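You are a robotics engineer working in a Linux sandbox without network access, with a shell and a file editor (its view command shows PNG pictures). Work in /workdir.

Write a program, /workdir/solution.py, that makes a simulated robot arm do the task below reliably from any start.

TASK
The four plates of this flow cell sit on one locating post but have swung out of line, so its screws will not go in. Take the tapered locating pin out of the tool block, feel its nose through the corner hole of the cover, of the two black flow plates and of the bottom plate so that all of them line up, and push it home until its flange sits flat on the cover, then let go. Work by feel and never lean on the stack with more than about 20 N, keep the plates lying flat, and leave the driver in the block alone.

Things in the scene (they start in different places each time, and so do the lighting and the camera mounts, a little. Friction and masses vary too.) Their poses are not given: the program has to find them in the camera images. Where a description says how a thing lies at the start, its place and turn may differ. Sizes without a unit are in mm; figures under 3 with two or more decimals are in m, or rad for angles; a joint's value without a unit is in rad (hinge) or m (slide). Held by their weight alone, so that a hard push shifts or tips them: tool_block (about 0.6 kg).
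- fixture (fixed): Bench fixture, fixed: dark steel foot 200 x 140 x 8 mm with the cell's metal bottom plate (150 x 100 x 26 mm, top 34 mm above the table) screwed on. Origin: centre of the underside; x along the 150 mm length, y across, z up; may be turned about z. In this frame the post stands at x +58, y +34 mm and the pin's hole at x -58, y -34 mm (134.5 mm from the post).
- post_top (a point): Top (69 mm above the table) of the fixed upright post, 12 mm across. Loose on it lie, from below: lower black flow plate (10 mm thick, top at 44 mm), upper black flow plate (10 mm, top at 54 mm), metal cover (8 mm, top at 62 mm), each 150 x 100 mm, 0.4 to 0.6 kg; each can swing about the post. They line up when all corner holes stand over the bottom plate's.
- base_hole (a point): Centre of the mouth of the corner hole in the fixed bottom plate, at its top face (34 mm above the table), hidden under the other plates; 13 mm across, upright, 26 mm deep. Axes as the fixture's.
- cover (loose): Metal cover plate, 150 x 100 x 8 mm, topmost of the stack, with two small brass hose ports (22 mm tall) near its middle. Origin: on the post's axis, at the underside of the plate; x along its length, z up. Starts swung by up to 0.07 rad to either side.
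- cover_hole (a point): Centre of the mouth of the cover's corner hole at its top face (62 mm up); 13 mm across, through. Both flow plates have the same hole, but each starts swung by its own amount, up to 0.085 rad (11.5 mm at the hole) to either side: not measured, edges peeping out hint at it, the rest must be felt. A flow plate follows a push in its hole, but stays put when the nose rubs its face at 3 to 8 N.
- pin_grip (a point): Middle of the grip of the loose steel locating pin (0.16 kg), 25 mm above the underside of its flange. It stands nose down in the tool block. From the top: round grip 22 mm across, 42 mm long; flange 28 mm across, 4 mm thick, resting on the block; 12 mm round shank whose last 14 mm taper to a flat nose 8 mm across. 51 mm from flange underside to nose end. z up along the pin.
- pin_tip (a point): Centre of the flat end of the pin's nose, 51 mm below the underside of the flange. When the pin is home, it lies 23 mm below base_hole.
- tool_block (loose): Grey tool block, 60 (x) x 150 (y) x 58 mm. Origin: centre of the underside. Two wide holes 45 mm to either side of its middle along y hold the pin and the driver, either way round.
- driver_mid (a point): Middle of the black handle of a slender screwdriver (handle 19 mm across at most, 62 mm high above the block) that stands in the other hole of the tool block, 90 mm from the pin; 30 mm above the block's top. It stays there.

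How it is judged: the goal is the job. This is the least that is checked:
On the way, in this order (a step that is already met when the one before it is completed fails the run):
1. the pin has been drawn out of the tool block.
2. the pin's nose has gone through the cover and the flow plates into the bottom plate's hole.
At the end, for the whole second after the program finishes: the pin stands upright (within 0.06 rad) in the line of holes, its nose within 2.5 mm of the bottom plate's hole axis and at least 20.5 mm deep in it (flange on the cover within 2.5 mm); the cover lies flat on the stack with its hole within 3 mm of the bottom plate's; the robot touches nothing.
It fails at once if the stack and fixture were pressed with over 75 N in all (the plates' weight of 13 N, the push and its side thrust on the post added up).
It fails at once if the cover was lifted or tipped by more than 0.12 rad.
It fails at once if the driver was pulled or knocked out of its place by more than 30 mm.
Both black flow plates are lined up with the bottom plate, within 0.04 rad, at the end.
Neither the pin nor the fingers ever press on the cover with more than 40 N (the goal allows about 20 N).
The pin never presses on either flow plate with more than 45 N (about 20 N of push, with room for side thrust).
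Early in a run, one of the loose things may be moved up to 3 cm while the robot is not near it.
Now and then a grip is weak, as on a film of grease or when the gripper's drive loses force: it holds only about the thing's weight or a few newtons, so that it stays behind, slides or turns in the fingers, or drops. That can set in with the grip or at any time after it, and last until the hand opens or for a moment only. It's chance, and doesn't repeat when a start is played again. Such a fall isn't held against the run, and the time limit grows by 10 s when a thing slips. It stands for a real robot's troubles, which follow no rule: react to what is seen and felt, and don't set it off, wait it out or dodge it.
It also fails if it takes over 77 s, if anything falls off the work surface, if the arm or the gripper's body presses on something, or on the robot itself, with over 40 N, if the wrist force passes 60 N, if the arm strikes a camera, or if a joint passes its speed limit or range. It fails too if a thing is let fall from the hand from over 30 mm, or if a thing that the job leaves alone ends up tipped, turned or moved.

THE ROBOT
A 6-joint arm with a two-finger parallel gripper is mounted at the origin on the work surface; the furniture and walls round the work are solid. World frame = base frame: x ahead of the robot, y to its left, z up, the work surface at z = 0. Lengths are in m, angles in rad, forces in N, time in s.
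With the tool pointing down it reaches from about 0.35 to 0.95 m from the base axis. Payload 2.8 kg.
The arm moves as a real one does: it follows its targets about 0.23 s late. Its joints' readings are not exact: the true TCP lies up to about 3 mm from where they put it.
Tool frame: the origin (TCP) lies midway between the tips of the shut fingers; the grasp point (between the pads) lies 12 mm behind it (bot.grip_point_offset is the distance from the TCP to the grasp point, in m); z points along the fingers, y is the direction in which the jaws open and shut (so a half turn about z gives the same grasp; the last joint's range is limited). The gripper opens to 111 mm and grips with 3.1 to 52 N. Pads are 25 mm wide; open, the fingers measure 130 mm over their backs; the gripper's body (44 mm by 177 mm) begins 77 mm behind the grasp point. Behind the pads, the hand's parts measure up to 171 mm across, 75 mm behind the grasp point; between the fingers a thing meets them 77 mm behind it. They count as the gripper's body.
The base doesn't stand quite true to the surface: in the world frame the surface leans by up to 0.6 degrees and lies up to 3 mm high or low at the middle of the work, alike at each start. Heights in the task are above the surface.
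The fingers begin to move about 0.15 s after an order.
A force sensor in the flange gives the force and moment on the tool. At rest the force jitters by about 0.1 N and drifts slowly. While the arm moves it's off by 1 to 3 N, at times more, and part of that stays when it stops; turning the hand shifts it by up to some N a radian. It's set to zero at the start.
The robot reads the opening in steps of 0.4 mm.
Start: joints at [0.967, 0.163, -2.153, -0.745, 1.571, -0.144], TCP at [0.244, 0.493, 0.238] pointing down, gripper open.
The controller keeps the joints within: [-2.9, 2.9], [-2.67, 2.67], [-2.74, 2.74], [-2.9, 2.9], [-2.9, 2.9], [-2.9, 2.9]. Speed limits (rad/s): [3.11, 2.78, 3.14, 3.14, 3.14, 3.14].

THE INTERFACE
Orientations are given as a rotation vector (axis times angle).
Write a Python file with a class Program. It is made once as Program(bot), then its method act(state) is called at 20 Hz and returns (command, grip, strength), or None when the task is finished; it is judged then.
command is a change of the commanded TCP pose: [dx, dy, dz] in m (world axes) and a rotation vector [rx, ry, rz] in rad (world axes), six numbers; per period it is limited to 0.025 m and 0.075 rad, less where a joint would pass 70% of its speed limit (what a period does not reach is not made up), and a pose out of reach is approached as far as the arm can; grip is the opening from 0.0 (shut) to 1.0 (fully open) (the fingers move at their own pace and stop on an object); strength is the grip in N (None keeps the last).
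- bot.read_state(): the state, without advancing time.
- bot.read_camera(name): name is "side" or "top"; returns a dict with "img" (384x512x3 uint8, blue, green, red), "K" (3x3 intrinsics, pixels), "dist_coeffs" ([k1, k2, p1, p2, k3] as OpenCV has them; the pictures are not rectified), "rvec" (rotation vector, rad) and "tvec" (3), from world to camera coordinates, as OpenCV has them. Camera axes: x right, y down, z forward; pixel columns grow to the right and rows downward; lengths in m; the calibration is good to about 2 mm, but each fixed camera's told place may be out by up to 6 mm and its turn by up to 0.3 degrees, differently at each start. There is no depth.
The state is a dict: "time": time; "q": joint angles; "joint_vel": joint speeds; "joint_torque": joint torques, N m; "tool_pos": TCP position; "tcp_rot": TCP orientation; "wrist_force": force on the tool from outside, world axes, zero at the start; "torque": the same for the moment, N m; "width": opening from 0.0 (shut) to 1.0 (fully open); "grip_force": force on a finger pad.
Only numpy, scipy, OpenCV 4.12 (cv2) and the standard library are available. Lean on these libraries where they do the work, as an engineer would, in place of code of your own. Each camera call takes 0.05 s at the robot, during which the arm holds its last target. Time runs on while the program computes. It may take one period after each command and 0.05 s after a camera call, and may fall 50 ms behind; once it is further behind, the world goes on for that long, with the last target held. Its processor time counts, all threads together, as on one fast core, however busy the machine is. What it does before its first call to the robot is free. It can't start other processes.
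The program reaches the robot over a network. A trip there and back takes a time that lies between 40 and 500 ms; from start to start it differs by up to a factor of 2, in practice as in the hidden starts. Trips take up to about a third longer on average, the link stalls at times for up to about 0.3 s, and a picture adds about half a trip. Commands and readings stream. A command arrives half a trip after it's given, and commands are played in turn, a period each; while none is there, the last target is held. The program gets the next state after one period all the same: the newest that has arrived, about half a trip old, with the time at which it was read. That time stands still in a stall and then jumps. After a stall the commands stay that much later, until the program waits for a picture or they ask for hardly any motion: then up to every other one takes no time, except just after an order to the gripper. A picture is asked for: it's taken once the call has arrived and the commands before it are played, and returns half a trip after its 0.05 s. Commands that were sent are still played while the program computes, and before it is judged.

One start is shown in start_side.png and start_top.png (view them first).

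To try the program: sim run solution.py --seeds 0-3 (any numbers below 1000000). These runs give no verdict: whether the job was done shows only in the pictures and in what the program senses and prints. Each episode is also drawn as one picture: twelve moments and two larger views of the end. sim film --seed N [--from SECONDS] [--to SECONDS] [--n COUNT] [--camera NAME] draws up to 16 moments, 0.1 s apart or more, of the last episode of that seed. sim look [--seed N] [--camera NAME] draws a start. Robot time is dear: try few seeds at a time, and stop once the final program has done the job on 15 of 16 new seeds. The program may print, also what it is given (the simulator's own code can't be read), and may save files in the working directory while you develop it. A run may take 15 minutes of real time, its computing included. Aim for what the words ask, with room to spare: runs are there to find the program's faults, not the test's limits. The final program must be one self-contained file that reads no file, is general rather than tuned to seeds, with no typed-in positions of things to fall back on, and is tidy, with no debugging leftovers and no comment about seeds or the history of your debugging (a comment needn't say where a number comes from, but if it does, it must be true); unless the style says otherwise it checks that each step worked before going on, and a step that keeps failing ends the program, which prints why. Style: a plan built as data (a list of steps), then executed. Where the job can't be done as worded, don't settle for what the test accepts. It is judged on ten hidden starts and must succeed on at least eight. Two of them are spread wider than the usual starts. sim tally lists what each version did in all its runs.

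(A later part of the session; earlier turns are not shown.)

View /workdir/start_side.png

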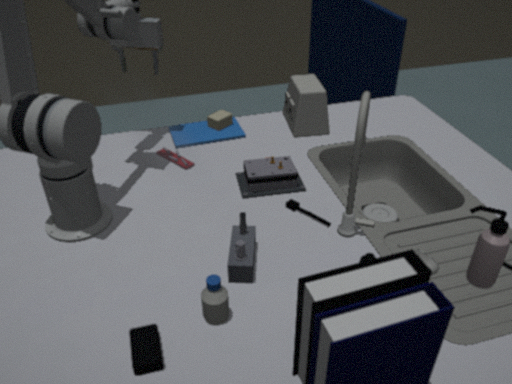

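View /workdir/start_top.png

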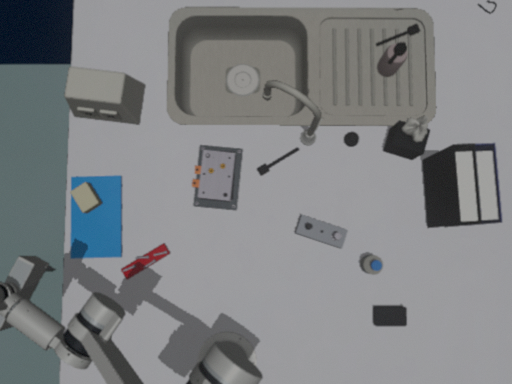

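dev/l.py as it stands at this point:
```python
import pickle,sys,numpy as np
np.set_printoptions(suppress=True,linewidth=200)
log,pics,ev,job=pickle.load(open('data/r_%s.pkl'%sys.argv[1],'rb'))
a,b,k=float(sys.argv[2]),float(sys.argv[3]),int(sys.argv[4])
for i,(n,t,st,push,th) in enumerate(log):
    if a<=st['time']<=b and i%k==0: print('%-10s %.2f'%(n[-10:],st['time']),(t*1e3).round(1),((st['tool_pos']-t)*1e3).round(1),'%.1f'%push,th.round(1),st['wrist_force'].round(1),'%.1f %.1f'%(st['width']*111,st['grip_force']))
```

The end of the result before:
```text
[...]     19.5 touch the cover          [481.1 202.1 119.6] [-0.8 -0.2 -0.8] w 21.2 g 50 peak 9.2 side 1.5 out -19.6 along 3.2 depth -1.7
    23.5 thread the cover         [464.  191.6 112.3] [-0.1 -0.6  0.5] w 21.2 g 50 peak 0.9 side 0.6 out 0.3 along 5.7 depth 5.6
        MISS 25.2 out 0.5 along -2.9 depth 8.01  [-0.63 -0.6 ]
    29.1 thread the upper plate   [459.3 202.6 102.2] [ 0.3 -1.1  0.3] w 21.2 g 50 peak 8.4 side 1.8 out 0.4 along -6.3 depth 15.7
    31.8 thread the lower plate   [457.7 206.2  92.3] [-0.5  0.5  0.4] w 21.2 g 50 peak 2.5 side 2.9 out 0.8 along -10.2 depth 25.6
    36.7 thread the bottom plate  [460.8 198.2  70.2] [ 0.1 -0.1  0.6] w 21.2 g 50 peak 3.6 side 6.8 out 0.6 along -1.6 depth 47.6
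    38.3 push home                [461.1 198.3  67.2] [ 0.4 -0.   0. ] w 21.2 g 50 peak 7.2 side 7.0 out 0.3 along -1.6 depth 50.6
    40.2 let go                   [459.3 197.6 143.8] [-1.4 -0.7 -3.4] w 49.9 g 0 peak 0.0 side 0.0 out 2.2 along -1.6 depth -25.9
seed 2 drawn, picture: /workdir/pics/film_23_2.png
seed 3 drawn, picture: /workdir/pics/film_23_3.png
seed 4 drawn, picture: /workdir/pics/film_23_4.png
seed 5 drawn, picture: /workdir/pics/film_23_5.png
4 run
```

```bash
cd /workdir; python3 dev/l.py 70442a82 26 48 3 | cut -c11-; python3 - <<'E'
import pickle,cv2,numpy as np
log,pics,ev,job=pickle.load(open('data/r_16214c9c.pkl','rb'))
cv2.imwrite('pics/a.png',np.hstack([cv2.resize(p[3]['img'][100:300,150:400],None,fx=3,fy=3,interpolation=cv2.INTER_CUBIC) for p in pics if p[0]=='top']))
E
```

View /workdir/pics/a.png

```text
 26.04 [501.4  99.9 107.1] [-0.3 -0.2  0.9] 4.0 [-0.   0.4] [ 0.6 -0.7  0.8] 21.2 50.0
 26.19 [501.4  99.9 114. ] [ 0.  -0.1 -6.2] 8.5 [-1.7  0.7] [-1.1 -0.   5.3] 21.2 50.0
 26.34 [501.4  99.9 110.5] [-0.1 -0.2 -2.5] 3.6 [ 0.8 -0.2] [ 1.6 -1.2  0.4] 21.2 50.0
 26.49 [500.9 100.6 110.5] [-0.5 -0.9 -0.8] 0.8 [1.1 0.7] [ 1.6 -0.1 -2.4] 21.2 50.0
 26.64 [499.4 102.8 110.5] [ 1.1 -3.1 -0.5] 0.4 [0.7 0.5] [ 1.4 -0.2 -2.8] 21.2 50.0
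 26.79 [499.4 102.8 110.5] [ 0.8 -1.8 -0.5] 0.4 [ 0.8 -0.2] [ 1.3 -1.9 -2.9] 21.2 50.0
 26.94 [499.4 102.8 110.5] [ 0.6 -0.5 -0.5] 1.0 [ 0.6 -0.3] [ 1.5 -1.7 -2.3] 21.2 50.0
 27.09 [499.4 102.8 110.5] [-0.4 -0.2 -1. ] 1.1 [1.5 0.2] [ 2.  -1.3 -2.1] 21.2 50.0
 27.24 [499.4 102.8 110.5] [-0.6 -0.2 -1. ] 0.7 [1.7 0.3] [ 2.3 -1.2 -2.5] 21.2 50.0
 27.39 [499.4 102.8 110.5] [-0.7 -0.2 -0.6] 0.6 [1.2 0.2] [ 1.5 -1.2 -2.6] 21.2 50.0
 27.54 [499.4 102.8 110.3] [-0.5 -0.2 -0.1] -0.0 [ 0.2 -0. ] [ 0.1 -1.6 -3.3] 21.2 50.0
 27.69 [499.4 102.8 109.8] [-0.4 -0.2  0.5] 0.3 [ 0. -0.] [ 0.1 -1.8 -2.9] 21.2 50.0
 27.84 [499.4 102.8 109.3] [-0.1 -0.2  1.3] 0.4 [-0. -0.] [-0.  -2.  -2.8] 21.2 50.0
 27.99 [499.4 102.8 109.4] [ 0.3 -0.2  1.6] 0.8 [ 0.  -0.1] [ 0.2 -2.2 -2.5] 21.2 50.0
 28.14 [499.4 102.8 109.7] [ 0.7 -0.1  1.6] 0.3 [-0.1 -0. ] [ 0.2 -1.8 -2.9] 21.2 50.0
 28.29 [499.4 102.8 109.8] [ 0.7 -0.1  1.6] 0.8 [-0.1 -0. ] [ 0.1 -1.8 -2.4] 21.2 50.0
 28.43 [499.4 102.8 109.5] [0.6 0.  1.5] 0.7 [-0.  0.] [ 0.6 -1.3 -2.5] 21.2 50.0
 28.59 [499.4 102.8 108.9] [0.2 0.  1.1] 0.5 [ 0. -0.] [ 0.6 -1.  -2.7] 21.2 50.0
 28.74 [499.4 102.8 108.4] [-0.  0.  1.] 0.7 [0. 0.] [ 0.5 -1.2 -2.5] 21.2 50.0
 28.89 [499.4 102.8 107.9] [-0.3 -0.   0.7] 0.4 [0.2 0.1] [ 1.  -0.7 -2.8] 21.2 50.0
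 29.04 [499.4 102.8 107.4] [-0.1 -0.   0.9] 1.2 [0. 0.] [ 0.8 -1.2 -2. ] 21.2 50.0
 29.19 [499.4 102.8 106.8] [-0.3 -0.   0.8] 1.0 [0.7 0.1] [ 0.9 -0.6 -2.2] 21.2 50.0
 29.34 [499.4 102.8 106.3] [-0.2 -0.   0.9] 1.4 [0.6 0. ] [ 0.8 -1.4 -1.8] 21.2 50.0
 29.49 [499.4 102.8 105.3] [-0.1  0.   1.5] 1.4 [0.5 0. ] [ 0.9 -0.7 -1.9] 21.2 50.0
 29.64 [499.4 102.8 104.2] [0.1 0.  2. ] 0.9 [0.1 0.1] [ 0.8 -0.7 -2.3] 21.2 50.0
 29.79 [499.4 102.8 103.2] [-0.  -0.   2.1] 1.5 [1.1 0.1] [ 1.4 -0.6 -1.7] 21.2 50.0
 29.94 [499.4 102.8 102.1] [-0.   0.   2.2] 2.6 [1.6 0.2] [ 2.6 -0.9 -0.7] 21.2 50.0
 30.09 [499.4 102.8 101.1] [0.  0.  2.3] 2.7 [1.9 0.3] [ 2.6 -1.1 -0.5] 21.2 50.0
 30.24 [499.4 102.8 100. ] [0.  0.  2.3] 2.7 [2.2 0.5] [ 2.8 -0.8 -0.5] 21.2 50.0
 30.39 [499.4 102.8 100.1] [0.  0.  1.1] 1.5 [2.7 1. ] [ 3.5 -0.6 -1.8] 21.2 50.0
 30.54 [498.5 104.3 100. ] [ 1.  -1.5  0.3] 1.3 [3.1 1.3] [ 3.9 -0.5 -1.9] 21.2 50.0
 30.69 [495.9 108.4 100. ] [ 3.5 -5.6  0.1] 1.8 [3.4 1.4] [ 3.9  0.1 -1.4] 21.2 50.0
 30.84 [495.7 108.8 100. ] [ 2.6 -4.2 -0.2] 2.6 [4.  0.4] [ 4.6 -0.8 -0.6] 21.2 50.0
 30.99 [495.7 108.8 100. ] [ 0.8 -1.4 -0.7] 2.9 [4.7 0.6] [ 5.1 -0.3 -0.4] 21.2 50.0
 31.14 [495.7 108.8 100. ] [ 0.  -0.3 -0.9] 2.7 [5.2 0.6] [ 6.1 -0.8 -0.5] 21.2 50.0
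 31.29 [495.7 108.8 100. ] [-0.1 -0.  -0.9] 2.7 [5.2 0.6] [ 6.1 -0.6 -0.5] 21.2 50.0
 31.44 [495.7 108.8 100. ] [-0.2  0.1 -0.9] 2.6 [5.3 0.6] [ 6.3 -0.8 -0.6] 21.2 50.0
 31.59 [495.7 108.8 100. ] [-0.2  0.1 -0.9] 2.7 [5.3 0.6] [ 6.4 -0.6 -0.5] 21.2 50.0
 31.74 [495.7 108.8 100. ] [-0.2  0.1 -0.9] 2.8 [5.4 0.6] [ 6.4 -0.6 -0.4] 21.2 50.0
 31.89 [495.7 108.8 100. ] [-0.2  0.1 -0.9] 2.6 [5.3 0.6] [ 6.3 -0.7 -0.6] 21.2 50.0
 32.04 [495.7 108.8  99.7] [-0.2  0.1 -0.6] 2.8 [5.3 0.6] [ 6.1 -0.8 -0.4] 21.2 50.0
 32.19 [495.7 108.8  99.2] [-0.2  0.1 -0.1] 3.0 [5.3 0.6] [ 6.1 -0.6 -0.3] 21.2 50.0
 32.34 [495.7 108.8  98.6] [-0.1  0.1  0.6] 0.1 [4.1 0.9] [ 4.8 -0.7 -3.1] 21.2 50.0
 32.49 [495.7 108.8  98.1] [-0.2  0.1  1.2] -0.1 [4.4 1.1] [ 5.  -0.7 -3.3] 21.2 50.0
 32.64 [495.7 108.8  97.7] [-0.1  0.1  1.6] 1.9 [2.8 1.1] [ 3.4 -0.6 -1.3] 21.2 50.0
 32.79 [495.7 108.8  97.2] [-0.1  0.1  1.2] 3.0 [3.8 0.8] [ 4.3 -0.5 -0.2] 21.2 50.0
 32.94 [495.7 108.8  96.7] [-0.1  0.1  1.1] 3.0 [4.2 0.6] [ 5.1 -1.1 -0.3] 21.2 50.0
 33.09 [495.7 108.8  96.1] [-0.   0.1  1.1] 3.4 [4.2 0.4] [ 4.9 -0.4  0.2] 21.2 50.0
 33.24 [495.7 108.8  95.1] [0.  0.  1.7] 3.2 [4.2 0.7] [ 5.  -0.1  0. ] 21.2 50.0
 33.39 [495.7 108.8  94. ] [0.1 0.  2.1] 3.0 [4.  0.3] [ 4.7 -0.9 -0.3] 21.2 50.0
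 33.54 [495.7 108.8  93. ] [ 0.3 -0.   2.3] 2.8 [3.9 0.3] [ 4.6 -1.1 -0.5] 21.2 50.0
 33.69 [495.7 108.8  91.9] [-0.  -0.   2.2] 2.8 [5.2 1.1] [ 5.5  0.8 -0.5] 21.2 50.0
 33.84 [495.7 108.8  90.9] [-0.1 -0.   2.2] 2.5 [5.3 1.5] [ 6.1  1.2 -0.7] 21.2 50.0
 33.98 [495.7 108.8  90. ] [-0.1 -0.   2.1] 2.7 [5.1 1.7] [ 5.4  0.7 -0.5] 21.2 50.0
 34.14 [495.7 108.8  90. ] [-0.1 -0.   1. ] 2.9 [4.8 2.2] [ 6.   1.1 -0.4] 21.2 50.0
 34.29 [497.5 105.7  90. ] [-2.   3.1  0.1] 2.9 [4.7 2.5] [ 5.8  1.6 -0.4] 21.2 50.0
 34.43 [498.5 104.   90. ] [-3.1  4.8 -0.2] 3.5 [4.7 2.6] [5.3 1.9 0.3] 21.2 50.0
 34.59 [498.5 104.   90. ] [-3.2  4.8 -0.6] 2.8 [5.5 2.9] [ 6.4  2.1 -0.4] 21.2 50.0
 34.73 [498.5 104.   90. ] [-3.3  4.8 -0.9] 3.4 [5.9 3.1] [7.  1.9 0.2] 21.2 50.0
 34.89 [498.5 104.   90. ] [-3.4  4.8 -0.9] 3.7 [6.1 3.1] [7.4 2.5 0.4] 21.2 50.0
 35.04 [498.5 104.   90. ] [-3.4  4.8 -0.9] 3.3 [6.1 3.1] [7.2 2.2 0.1] 21.2 50.0
 35.19 [498.5 104.   90. ] [-3.4  4.8 -0.9] 3.6 [6.1 3.1] [7.3 1.8 0.4] 21.2 50.0
 35.34 [498.5 104.   90. ] [-3.4  4.8 -0.9] 3.6 [6.1 3.1] [7.3 2.3 0.4] 21.2 50.0
 35.49 [498.5 104.   90. ] [-3.4  4.8 -0.9] 3.8 [6.1 3.1] [7.1 1.8 0.6] 21.2 50.0
 35.64 [498.5 104.   89.8] [-3.4  4.8 -0.8] 3.4 [6.1 3.1] [7.2 2.3 0.2] 21.2 50.0
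 35.79 [498.5 104.   89.3] [-3.4  4.8 -0.2] 3.7 [6.1 3.1] [7.5 2.1 0.5] 21.2 50.0
 35.94 [498.5 104.   95.1] [-3.4  4.8 -6.1] 4.2 [6.2 3.1] [7.3 2.1 1. ] 21.2 50.0
 36.09 [498.5 104.   95.1] [-3.7  4.8 -6.9] 3.4 [7.7 3.7] [8.9 2.7 0.2] 21.2 50.0
 36.24 [498.5 104.   91.6] [-4.   4.8 -3.2] -1.3 [8.4 4.3] [ 9.3  3.7 -4.5] 21.2 50.0
 36.39 [498.5 104.   91.6] [-4.   4.8 -2.4] -0.1 [7.2 4.2] [ 7.7  3.2 -3.3] 21.2 50.0
 36.54 [498.5 104.   91.6] [-4.   4.8 -2.4] -0.1 [7.3 4.1] [ 7.8  3.3 -3.3] 21.2 50.0
 36.69 [498.5 104.   91.6] [-4.   4.8 -2.3] -0.4 [7.3 4.2] [ 7.7  3.4 -3.7] 21.2 50.0
 36.84 [498.5 104.   95.1] [-4.   4.8 -5.9] -0.0 [7.3 4.1] [ 7.7  3.6 -3.3] 21.2 50.0
 36.99 [498.5 104.   91.6] [-4.   4.8 -2.3] -0.2 [7.3 4.1] [ 8.1  3.2 -3.4] 21.2 50.0
 37.14 [498.5 104.   91.6] [-4.1  4.8 -2. ] -0.4 [8.5 4.5] [ 9.8  3.8 -3.6] 21.2 50.0
 37.29 [498.5 104.   91.6] [-4.1  4.8 -2. ] -0.0 [8.5 4.5] [ 9.8  3.9 -3.2] 21.2 50.0
 37.44 [498.5 104.   91.6] [-4.1  4.8 -2. ] 0.0 [8.5 4.5] [ 9.7  3.9 -3.2] 21.2 50.0
 37.59 [498.5 104.   95.1] [-4.1  4.8 -5.5] -0.1 [8.4 4.5] [ 9.7  3.8 -3.4] 21.2 50.0
 37.74 [498.5 104.   91.6] [-4.1  4.8 -2. ] -0.2 [8.4 4.5] [ 9.6  4.  -3.4] 21.2 50.0
 37.89 [498.5 104.   91.6] [-4.1  4.8 -1.9] -0.8 [8.  4.4] [ 9.2  4.3 -4.1] 21.2 50.0
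 38.04 [498.5 104.   91.6] [-4.1  4.8 -1.9] -0.4 [8.1 4.4] [ 9.1  4.1 -3.7] 21.2 50.0
 38.19 [498.5 104.   91.6] [-4.1  4.8 -1.9] -0.7 [8.  4.4] [ 8.9  4.1 -3.9] 21.2 50.0
 38.34 [498.  104.8  91.6] [-3.6  4.  -1.9] -0.5 [8.  4.4] [ 8.9  4.1 -3.7] 21.2 50.0
 38.49 [496.6 107.   91.6] [-2.2  1.8 -1.9] -0.6 [8.1 4.4] [ 9.   4.1 -3.8] 21.2 50.0
 38.64 [496.6 107.   91.6] [-2.2  1.8 -1.9] -0.4 [8.  4.4] [ 9.1  4.  -3.6] 21.2 50.0
 38.79 [496.6 107.   91.6] [-2.2  1.8 -1.9] -0.6 [8.1 4.3] [ 9.   3.8 -3.9] 21.2 50.0
 38.94 [496.6 107.   91.6] [-2.2  1.8 -1.9] -0.8 [8.2 4.2] [ 8.7  3.8 -4.1] 21.2 50.0
 39.09 [496.6 107.   91.6] [-2.2  1.8 -1.9] -0.5 [8.2 4.2] [ 9.   3.8 -3.7] 21.2 50.0
 39.24 [496.6 107.   91.6] [-2.2  1.8 -1.9] -0.4 [8.2 4.2] [ 8.9  3.6 -3.6] 21.2 50.0
 39.39 [496.6 107.   91.6] [-2.2  1.8 -1.9] -0.6 [8.2 4.2] [ 9.   3.8 -3.9] 21.2 50.0
 39.54 [496.6 107.   91.6] [-2.2  1.8 -1.9] -0.5 [8.2 4.2] [ 9.1  4.  -3.8] 21.2 50.0
 39.69 [496.6 107.   91.6] [-2.2  1.8 -1.9] -0.5 [8.2 4.3] [ 8.9  3.8 -3.7] 21.2 50.0
 39.84 [496.6 107.   91.1] [-2.2  1.8 -1.3] -0.5 [8.2 4.2] [ 9.   3.9 -3.7] 21.2 50.0
 39.99 [496.6 107.   90.6] [-2.1  1.8 -0.7] -0.3 [6.3 4. ] [ 7.3  3.2 -3.5] 21.2 50.0
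 40.14 [496.6 107.   90. ] [-1.9  1.8  0. ] -0.4 [4.8 3.4] [ 5.5  2.8 -3.6] 21.2 50.0
 40.29 [496.6 107.   89.5] [-1.7  1.8  0.4] 2.0 [3.4 2.9] [ 4.   2.2 -1.2] 21.2 50.0
 40.44 [496.6 107.   89. ] [-1.7  1.8  0.3] 1.8 [3.1 3.1] [ 3.8  1.9 -1.5] 21.2 50.0
 40.59 [496.6 107.   88.5] [-1.6  1.8  0.4] 2.4 [2.6 3.2] [ 2.8  1.6 -0.9] 21.2 50.0
 40.74 [496.6 107.   87.9] [-1.4  1.6  0.5] 2.9 [2.4 4.1] [ 2.1  3.2 -0.3] 21.2 50.0
 40.89 [496.6 107.   94.3] [-1.   0.7 -6.2] 5.3 [2.4 4.6] [2.4 3.7 2.1] 21.2 50.0
 41.04 [496.6 107.   90.8] [-0.8  0.7 -2.8] 7.1 [1.9 4.8] [2.3 3.5 3.9] 21.2 50.0
 41.19 [496.6 107.   90.8] [-1.2  0.6 -1.7] -0.8 [6.1 4. ] [ 7.1  3.  -4. ] 21.2 50.0
 41.34 [498.5 104.1  90.8] [-2.9  3.5 -1. ] 0.2 [4.2 3.4] [ 4.8  2.2 -3. ] 21.2 50.0
 41.49 [500.5 101.1  90.8] [-4.7  6.  -1. ] 0.1 [4.7 5. ] [ 4.8  3.8 -3.1] 21.2 50.0
 41.64 [500.5 101.1  90.8] [-3.9  3.5 -0.9] -0.2 [6.8 6. ] [ 6.8  5.3 -3.5] 21.2 50.0
 41.79 [500.5 101.1  90.8] [-2.3  1.4 -0.3] -0.6 [4.9 5. ] [ 5.3  3.6 -3.8] 21.2 50.0
 41.94 [500.5 101.1  90.8] [-1.8  0.7 -0.1] 0.3 [4.5 4.8] [ 4.8  3.7 -2.9] 21.2 50.0
 42.09 [500.5 101.1  90.8] [-1.7  0.6 -0. ] -0.2 [4.4 4.7] [ 4.7  3.4 -3.5] 21.2 50.0
 42.24 [500.5 101.1  90.8] [-1.7  0.5 -0. ] -0.1 [4.3 4.7] [ 4.5  2.9 -3.4] 21.2 50.0
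 42.39 [500.5 101.1  90.8] [-1.6  0.5 -0. ] -0.4 [4.3 4.7] [ 4.6  3.4 -3.6] 21.2 50.0
 42.54 [500.5 101.1  90.8] [-1.6  0.5 -0. ] -0.2 [4.3 4.7] [ 4.5  3.3 -3.4] 21.2 50.0
 42.69 [500.5 101.1  90.8] [-1.6  0.5 -0. ] -0.2 [4.3 4.7] [ 4.3  3.5 -3.4] 21.2 50.0
 42.84 [500.5 101.1  90.3] [-1.6  0.5  0.5] -0.2 [4.3 4.7] [ 4.4  3.2 -3.4] 21.2 50.0
 42.99 [500.5 101.1  89.8] [-1.6  0.5  1. ] -0.2 [4.3 4.7] [ 4.4  3.6 -3.4] 21.2 50.0
 43.14 [500.5 101.1  89.2] [-1.7  0.5  1.3] 3.5 [5.1 4.9] [5.9 3.7 0.3] 21.2 50.0
 43.29 [500.5 101.1  96.3] [-1.8  0.5 -6.6] 4.4 [5.6 5.5] [6.3 4.6 1.1] 21.2 50.0
 43.44 [500.5 101.1  92.8] [-2.   0.5 -3.2] -0.0 [8.8 5.8] [ 9.4  4.3 -3.3] 21.2 50.0
 43.59 [500.5 101.1  92.8] [-2.   0.5 -1.5] 0.5 [6.8 5.2] [ 7.   4.3 -2.7] 21.2 50.0
 43.74 [500.5 101.1  92.8] [-2.   0.5 -1.5] 0.5 [6.8 5.2] [ 7.1  4.5 -2.7] 21.2 50.0
 43.89 [500.5 101.1  92.8] [-2.   0.5 -1.5] 0.7 [6.8 5.2] [ 7.   4.5 -2.6] 21.2 50.0
 44.04 [500.5 101.1  96.3] [-2.   0.5 -5. ] 0.5 [6.8 5.2] [ 7.1  4.3 -2.7] 21.2 50.0
 44.19 [500.5 101.1  92.8] [-2.   0.5 -1.5] 0.6 [6.8 5.2] [ 7.1  4.5 -2.7] 21.2 50.0
 44.34 [499.8 102.3  92.8] [-1.5 -0.6 -1.1] -0.4 [8.4 5.7] [ 9.3  5.1 -3.6] 21.2 50.0
 44.49 [497.2 106.3  92.8] [ 1.1 -4.6 -1.1] 0.2 [8.4 5.7] [ 9.1  5.  -3. ] 21.2 50.0
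 44.64 [495.  109.7  92.8] [ 3.3 -8.  -1.1] 0.0 [8.4 5.7] [ 9.1  5.2 -3.2] 21.2 50.0
 44.79 [494.8 110.   92.8] [ 3.7 -7.8 -0.8] 0.1 [5.3 2.2] [ 6.4  1.3 -3.1] 21.2 50.0
 44.94 [494.8 110.   92.8] [ 2.6 -5.5 -0.8] 2.2 [ 4.6 -0. ] [ 4.9 -2.  -1. ] 21.2 50.0
 45.09 [494.8 110.   92.8] [ 0.8 -2.6 -1.3] 2.5 [4.9 0.4] [ 5.2 -1.3 -0.8] 21.2 50.0
 45.24 [494.8 110.   92.8] [ 0.1 -1.3 -1.5] 2.3 [5.  0.3] [ 6.2 -1.5 -1. ] 21.2 50.0
 45.39 [494.8 110.   92.8] [-0.1 -0.9 -1.6] 2.2 [4.9 0.2] [ 5.8 -0.7 -1. ] 21.2 50.0
 45.54 [494.8 110.   92.8] [-0.2 -0.9 -1.6] 2.3 [5.  0.2] [ 5.7 -0.9 -0.9] 21.2 50.0
 45.69 [494.8 110.   92.8] [-0.2 -0.9 -1.6] 2.2 [5.  0.2] [ 5.7 -0.7 -1. ] 21.2 50.0
 45.84 [494.8 110.   92.8] [-0.2 -0.9 -1.6] 1.8 [4.9 0.2] [ 5.7 -0.7 -1.4] 21.2 50.0
 45.99 [494.8 110.   92.7] [-0.2 -0.9 -1.4] 1.9 [5.  0.2] [ 5.6 -0.7 -1.3] 21.2 50.0
 46.14 [494.8 110.   92.1] [-0.2 -0.9 -0.9] 2.1 [4.9 0.2] [ 5.7 -0.9 -1.1] 21.2 50.0
 46.29 [494.8 110.   91.6] [-0.2 -0.9 -0.4] 2.0 [5.  0.2] [ 5.8 -1.  -1.2] 21.2 50.0
 46.44 [494.8 110.   91.1] [-0.1 -0.9  0.4] -0.3 [4.4 0.6] [ 5.1 -0.5 -3.5] 21.2 50.0
 46.59 [494.8 110.   90.6] [-0.2 -0.5  1.1] -0.5 [ 3. -0.] [ 3.9 -1.3 -3.7] 21.2 50.0
 46.74 [494.8 110.   90.3] [-0.  -0.1  1.6] 0.9 [ 1.8 -0.3] [ 2.5 -1.7 -2.3] 21.2 50.0
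 46.89 [494.8 110.   90.6] [ 0.3 -0.   1.6] 1.1 [ 0.6 -0. ] [ 1.8 -1.7 -2.1] 21.2 50.0
 47.04 [494.8 110.   90.1] [ 0.1 -0.   1.2] 2.2 [ 2.5 -0.4] [ 3.4 -1.7 -1. ] 21.2 50.0
 47.19 [494.8 110.   89.5] [ 0.1 -0.1  1.3] 2.1 [ 3.4 -0.6] [ 4.5 -1.9 -1.1] 21.2 50.0
 47.34 [494.8 110.   89. ] [-0.  -0.1  1.2] 1.9 [ 3.9 -0.4] [ 4.4 -2.  -1.3] 21.2 50.0
 47.48 [494.8 110.   88.5] [-0.  -0.   1.1] 2.7 [ 4.3 -0.2] [ 4.8 -1.6 -0.5] 21.2 50.0
 47.64 [494.8 110.   88. ] [-0.  -0.   1.1] 3.0 [ 4.5 -0.1] [ 4.9 -1.9 -0.2] 21.2 50.0
 47.79 [494.8 110.   87.4] [ 0.  -0.   1.1] 2.9 [ 4.5 -0.1] [ 4.8 -1.7 -0.3] 21.2 50.0
 47.94 [494.8 110.   94.3] [ 0.2 -0.  -6.2] 7.5 [2.7 0.2] [ 3.5 -0.6  4.3] 21.2 50.0
```

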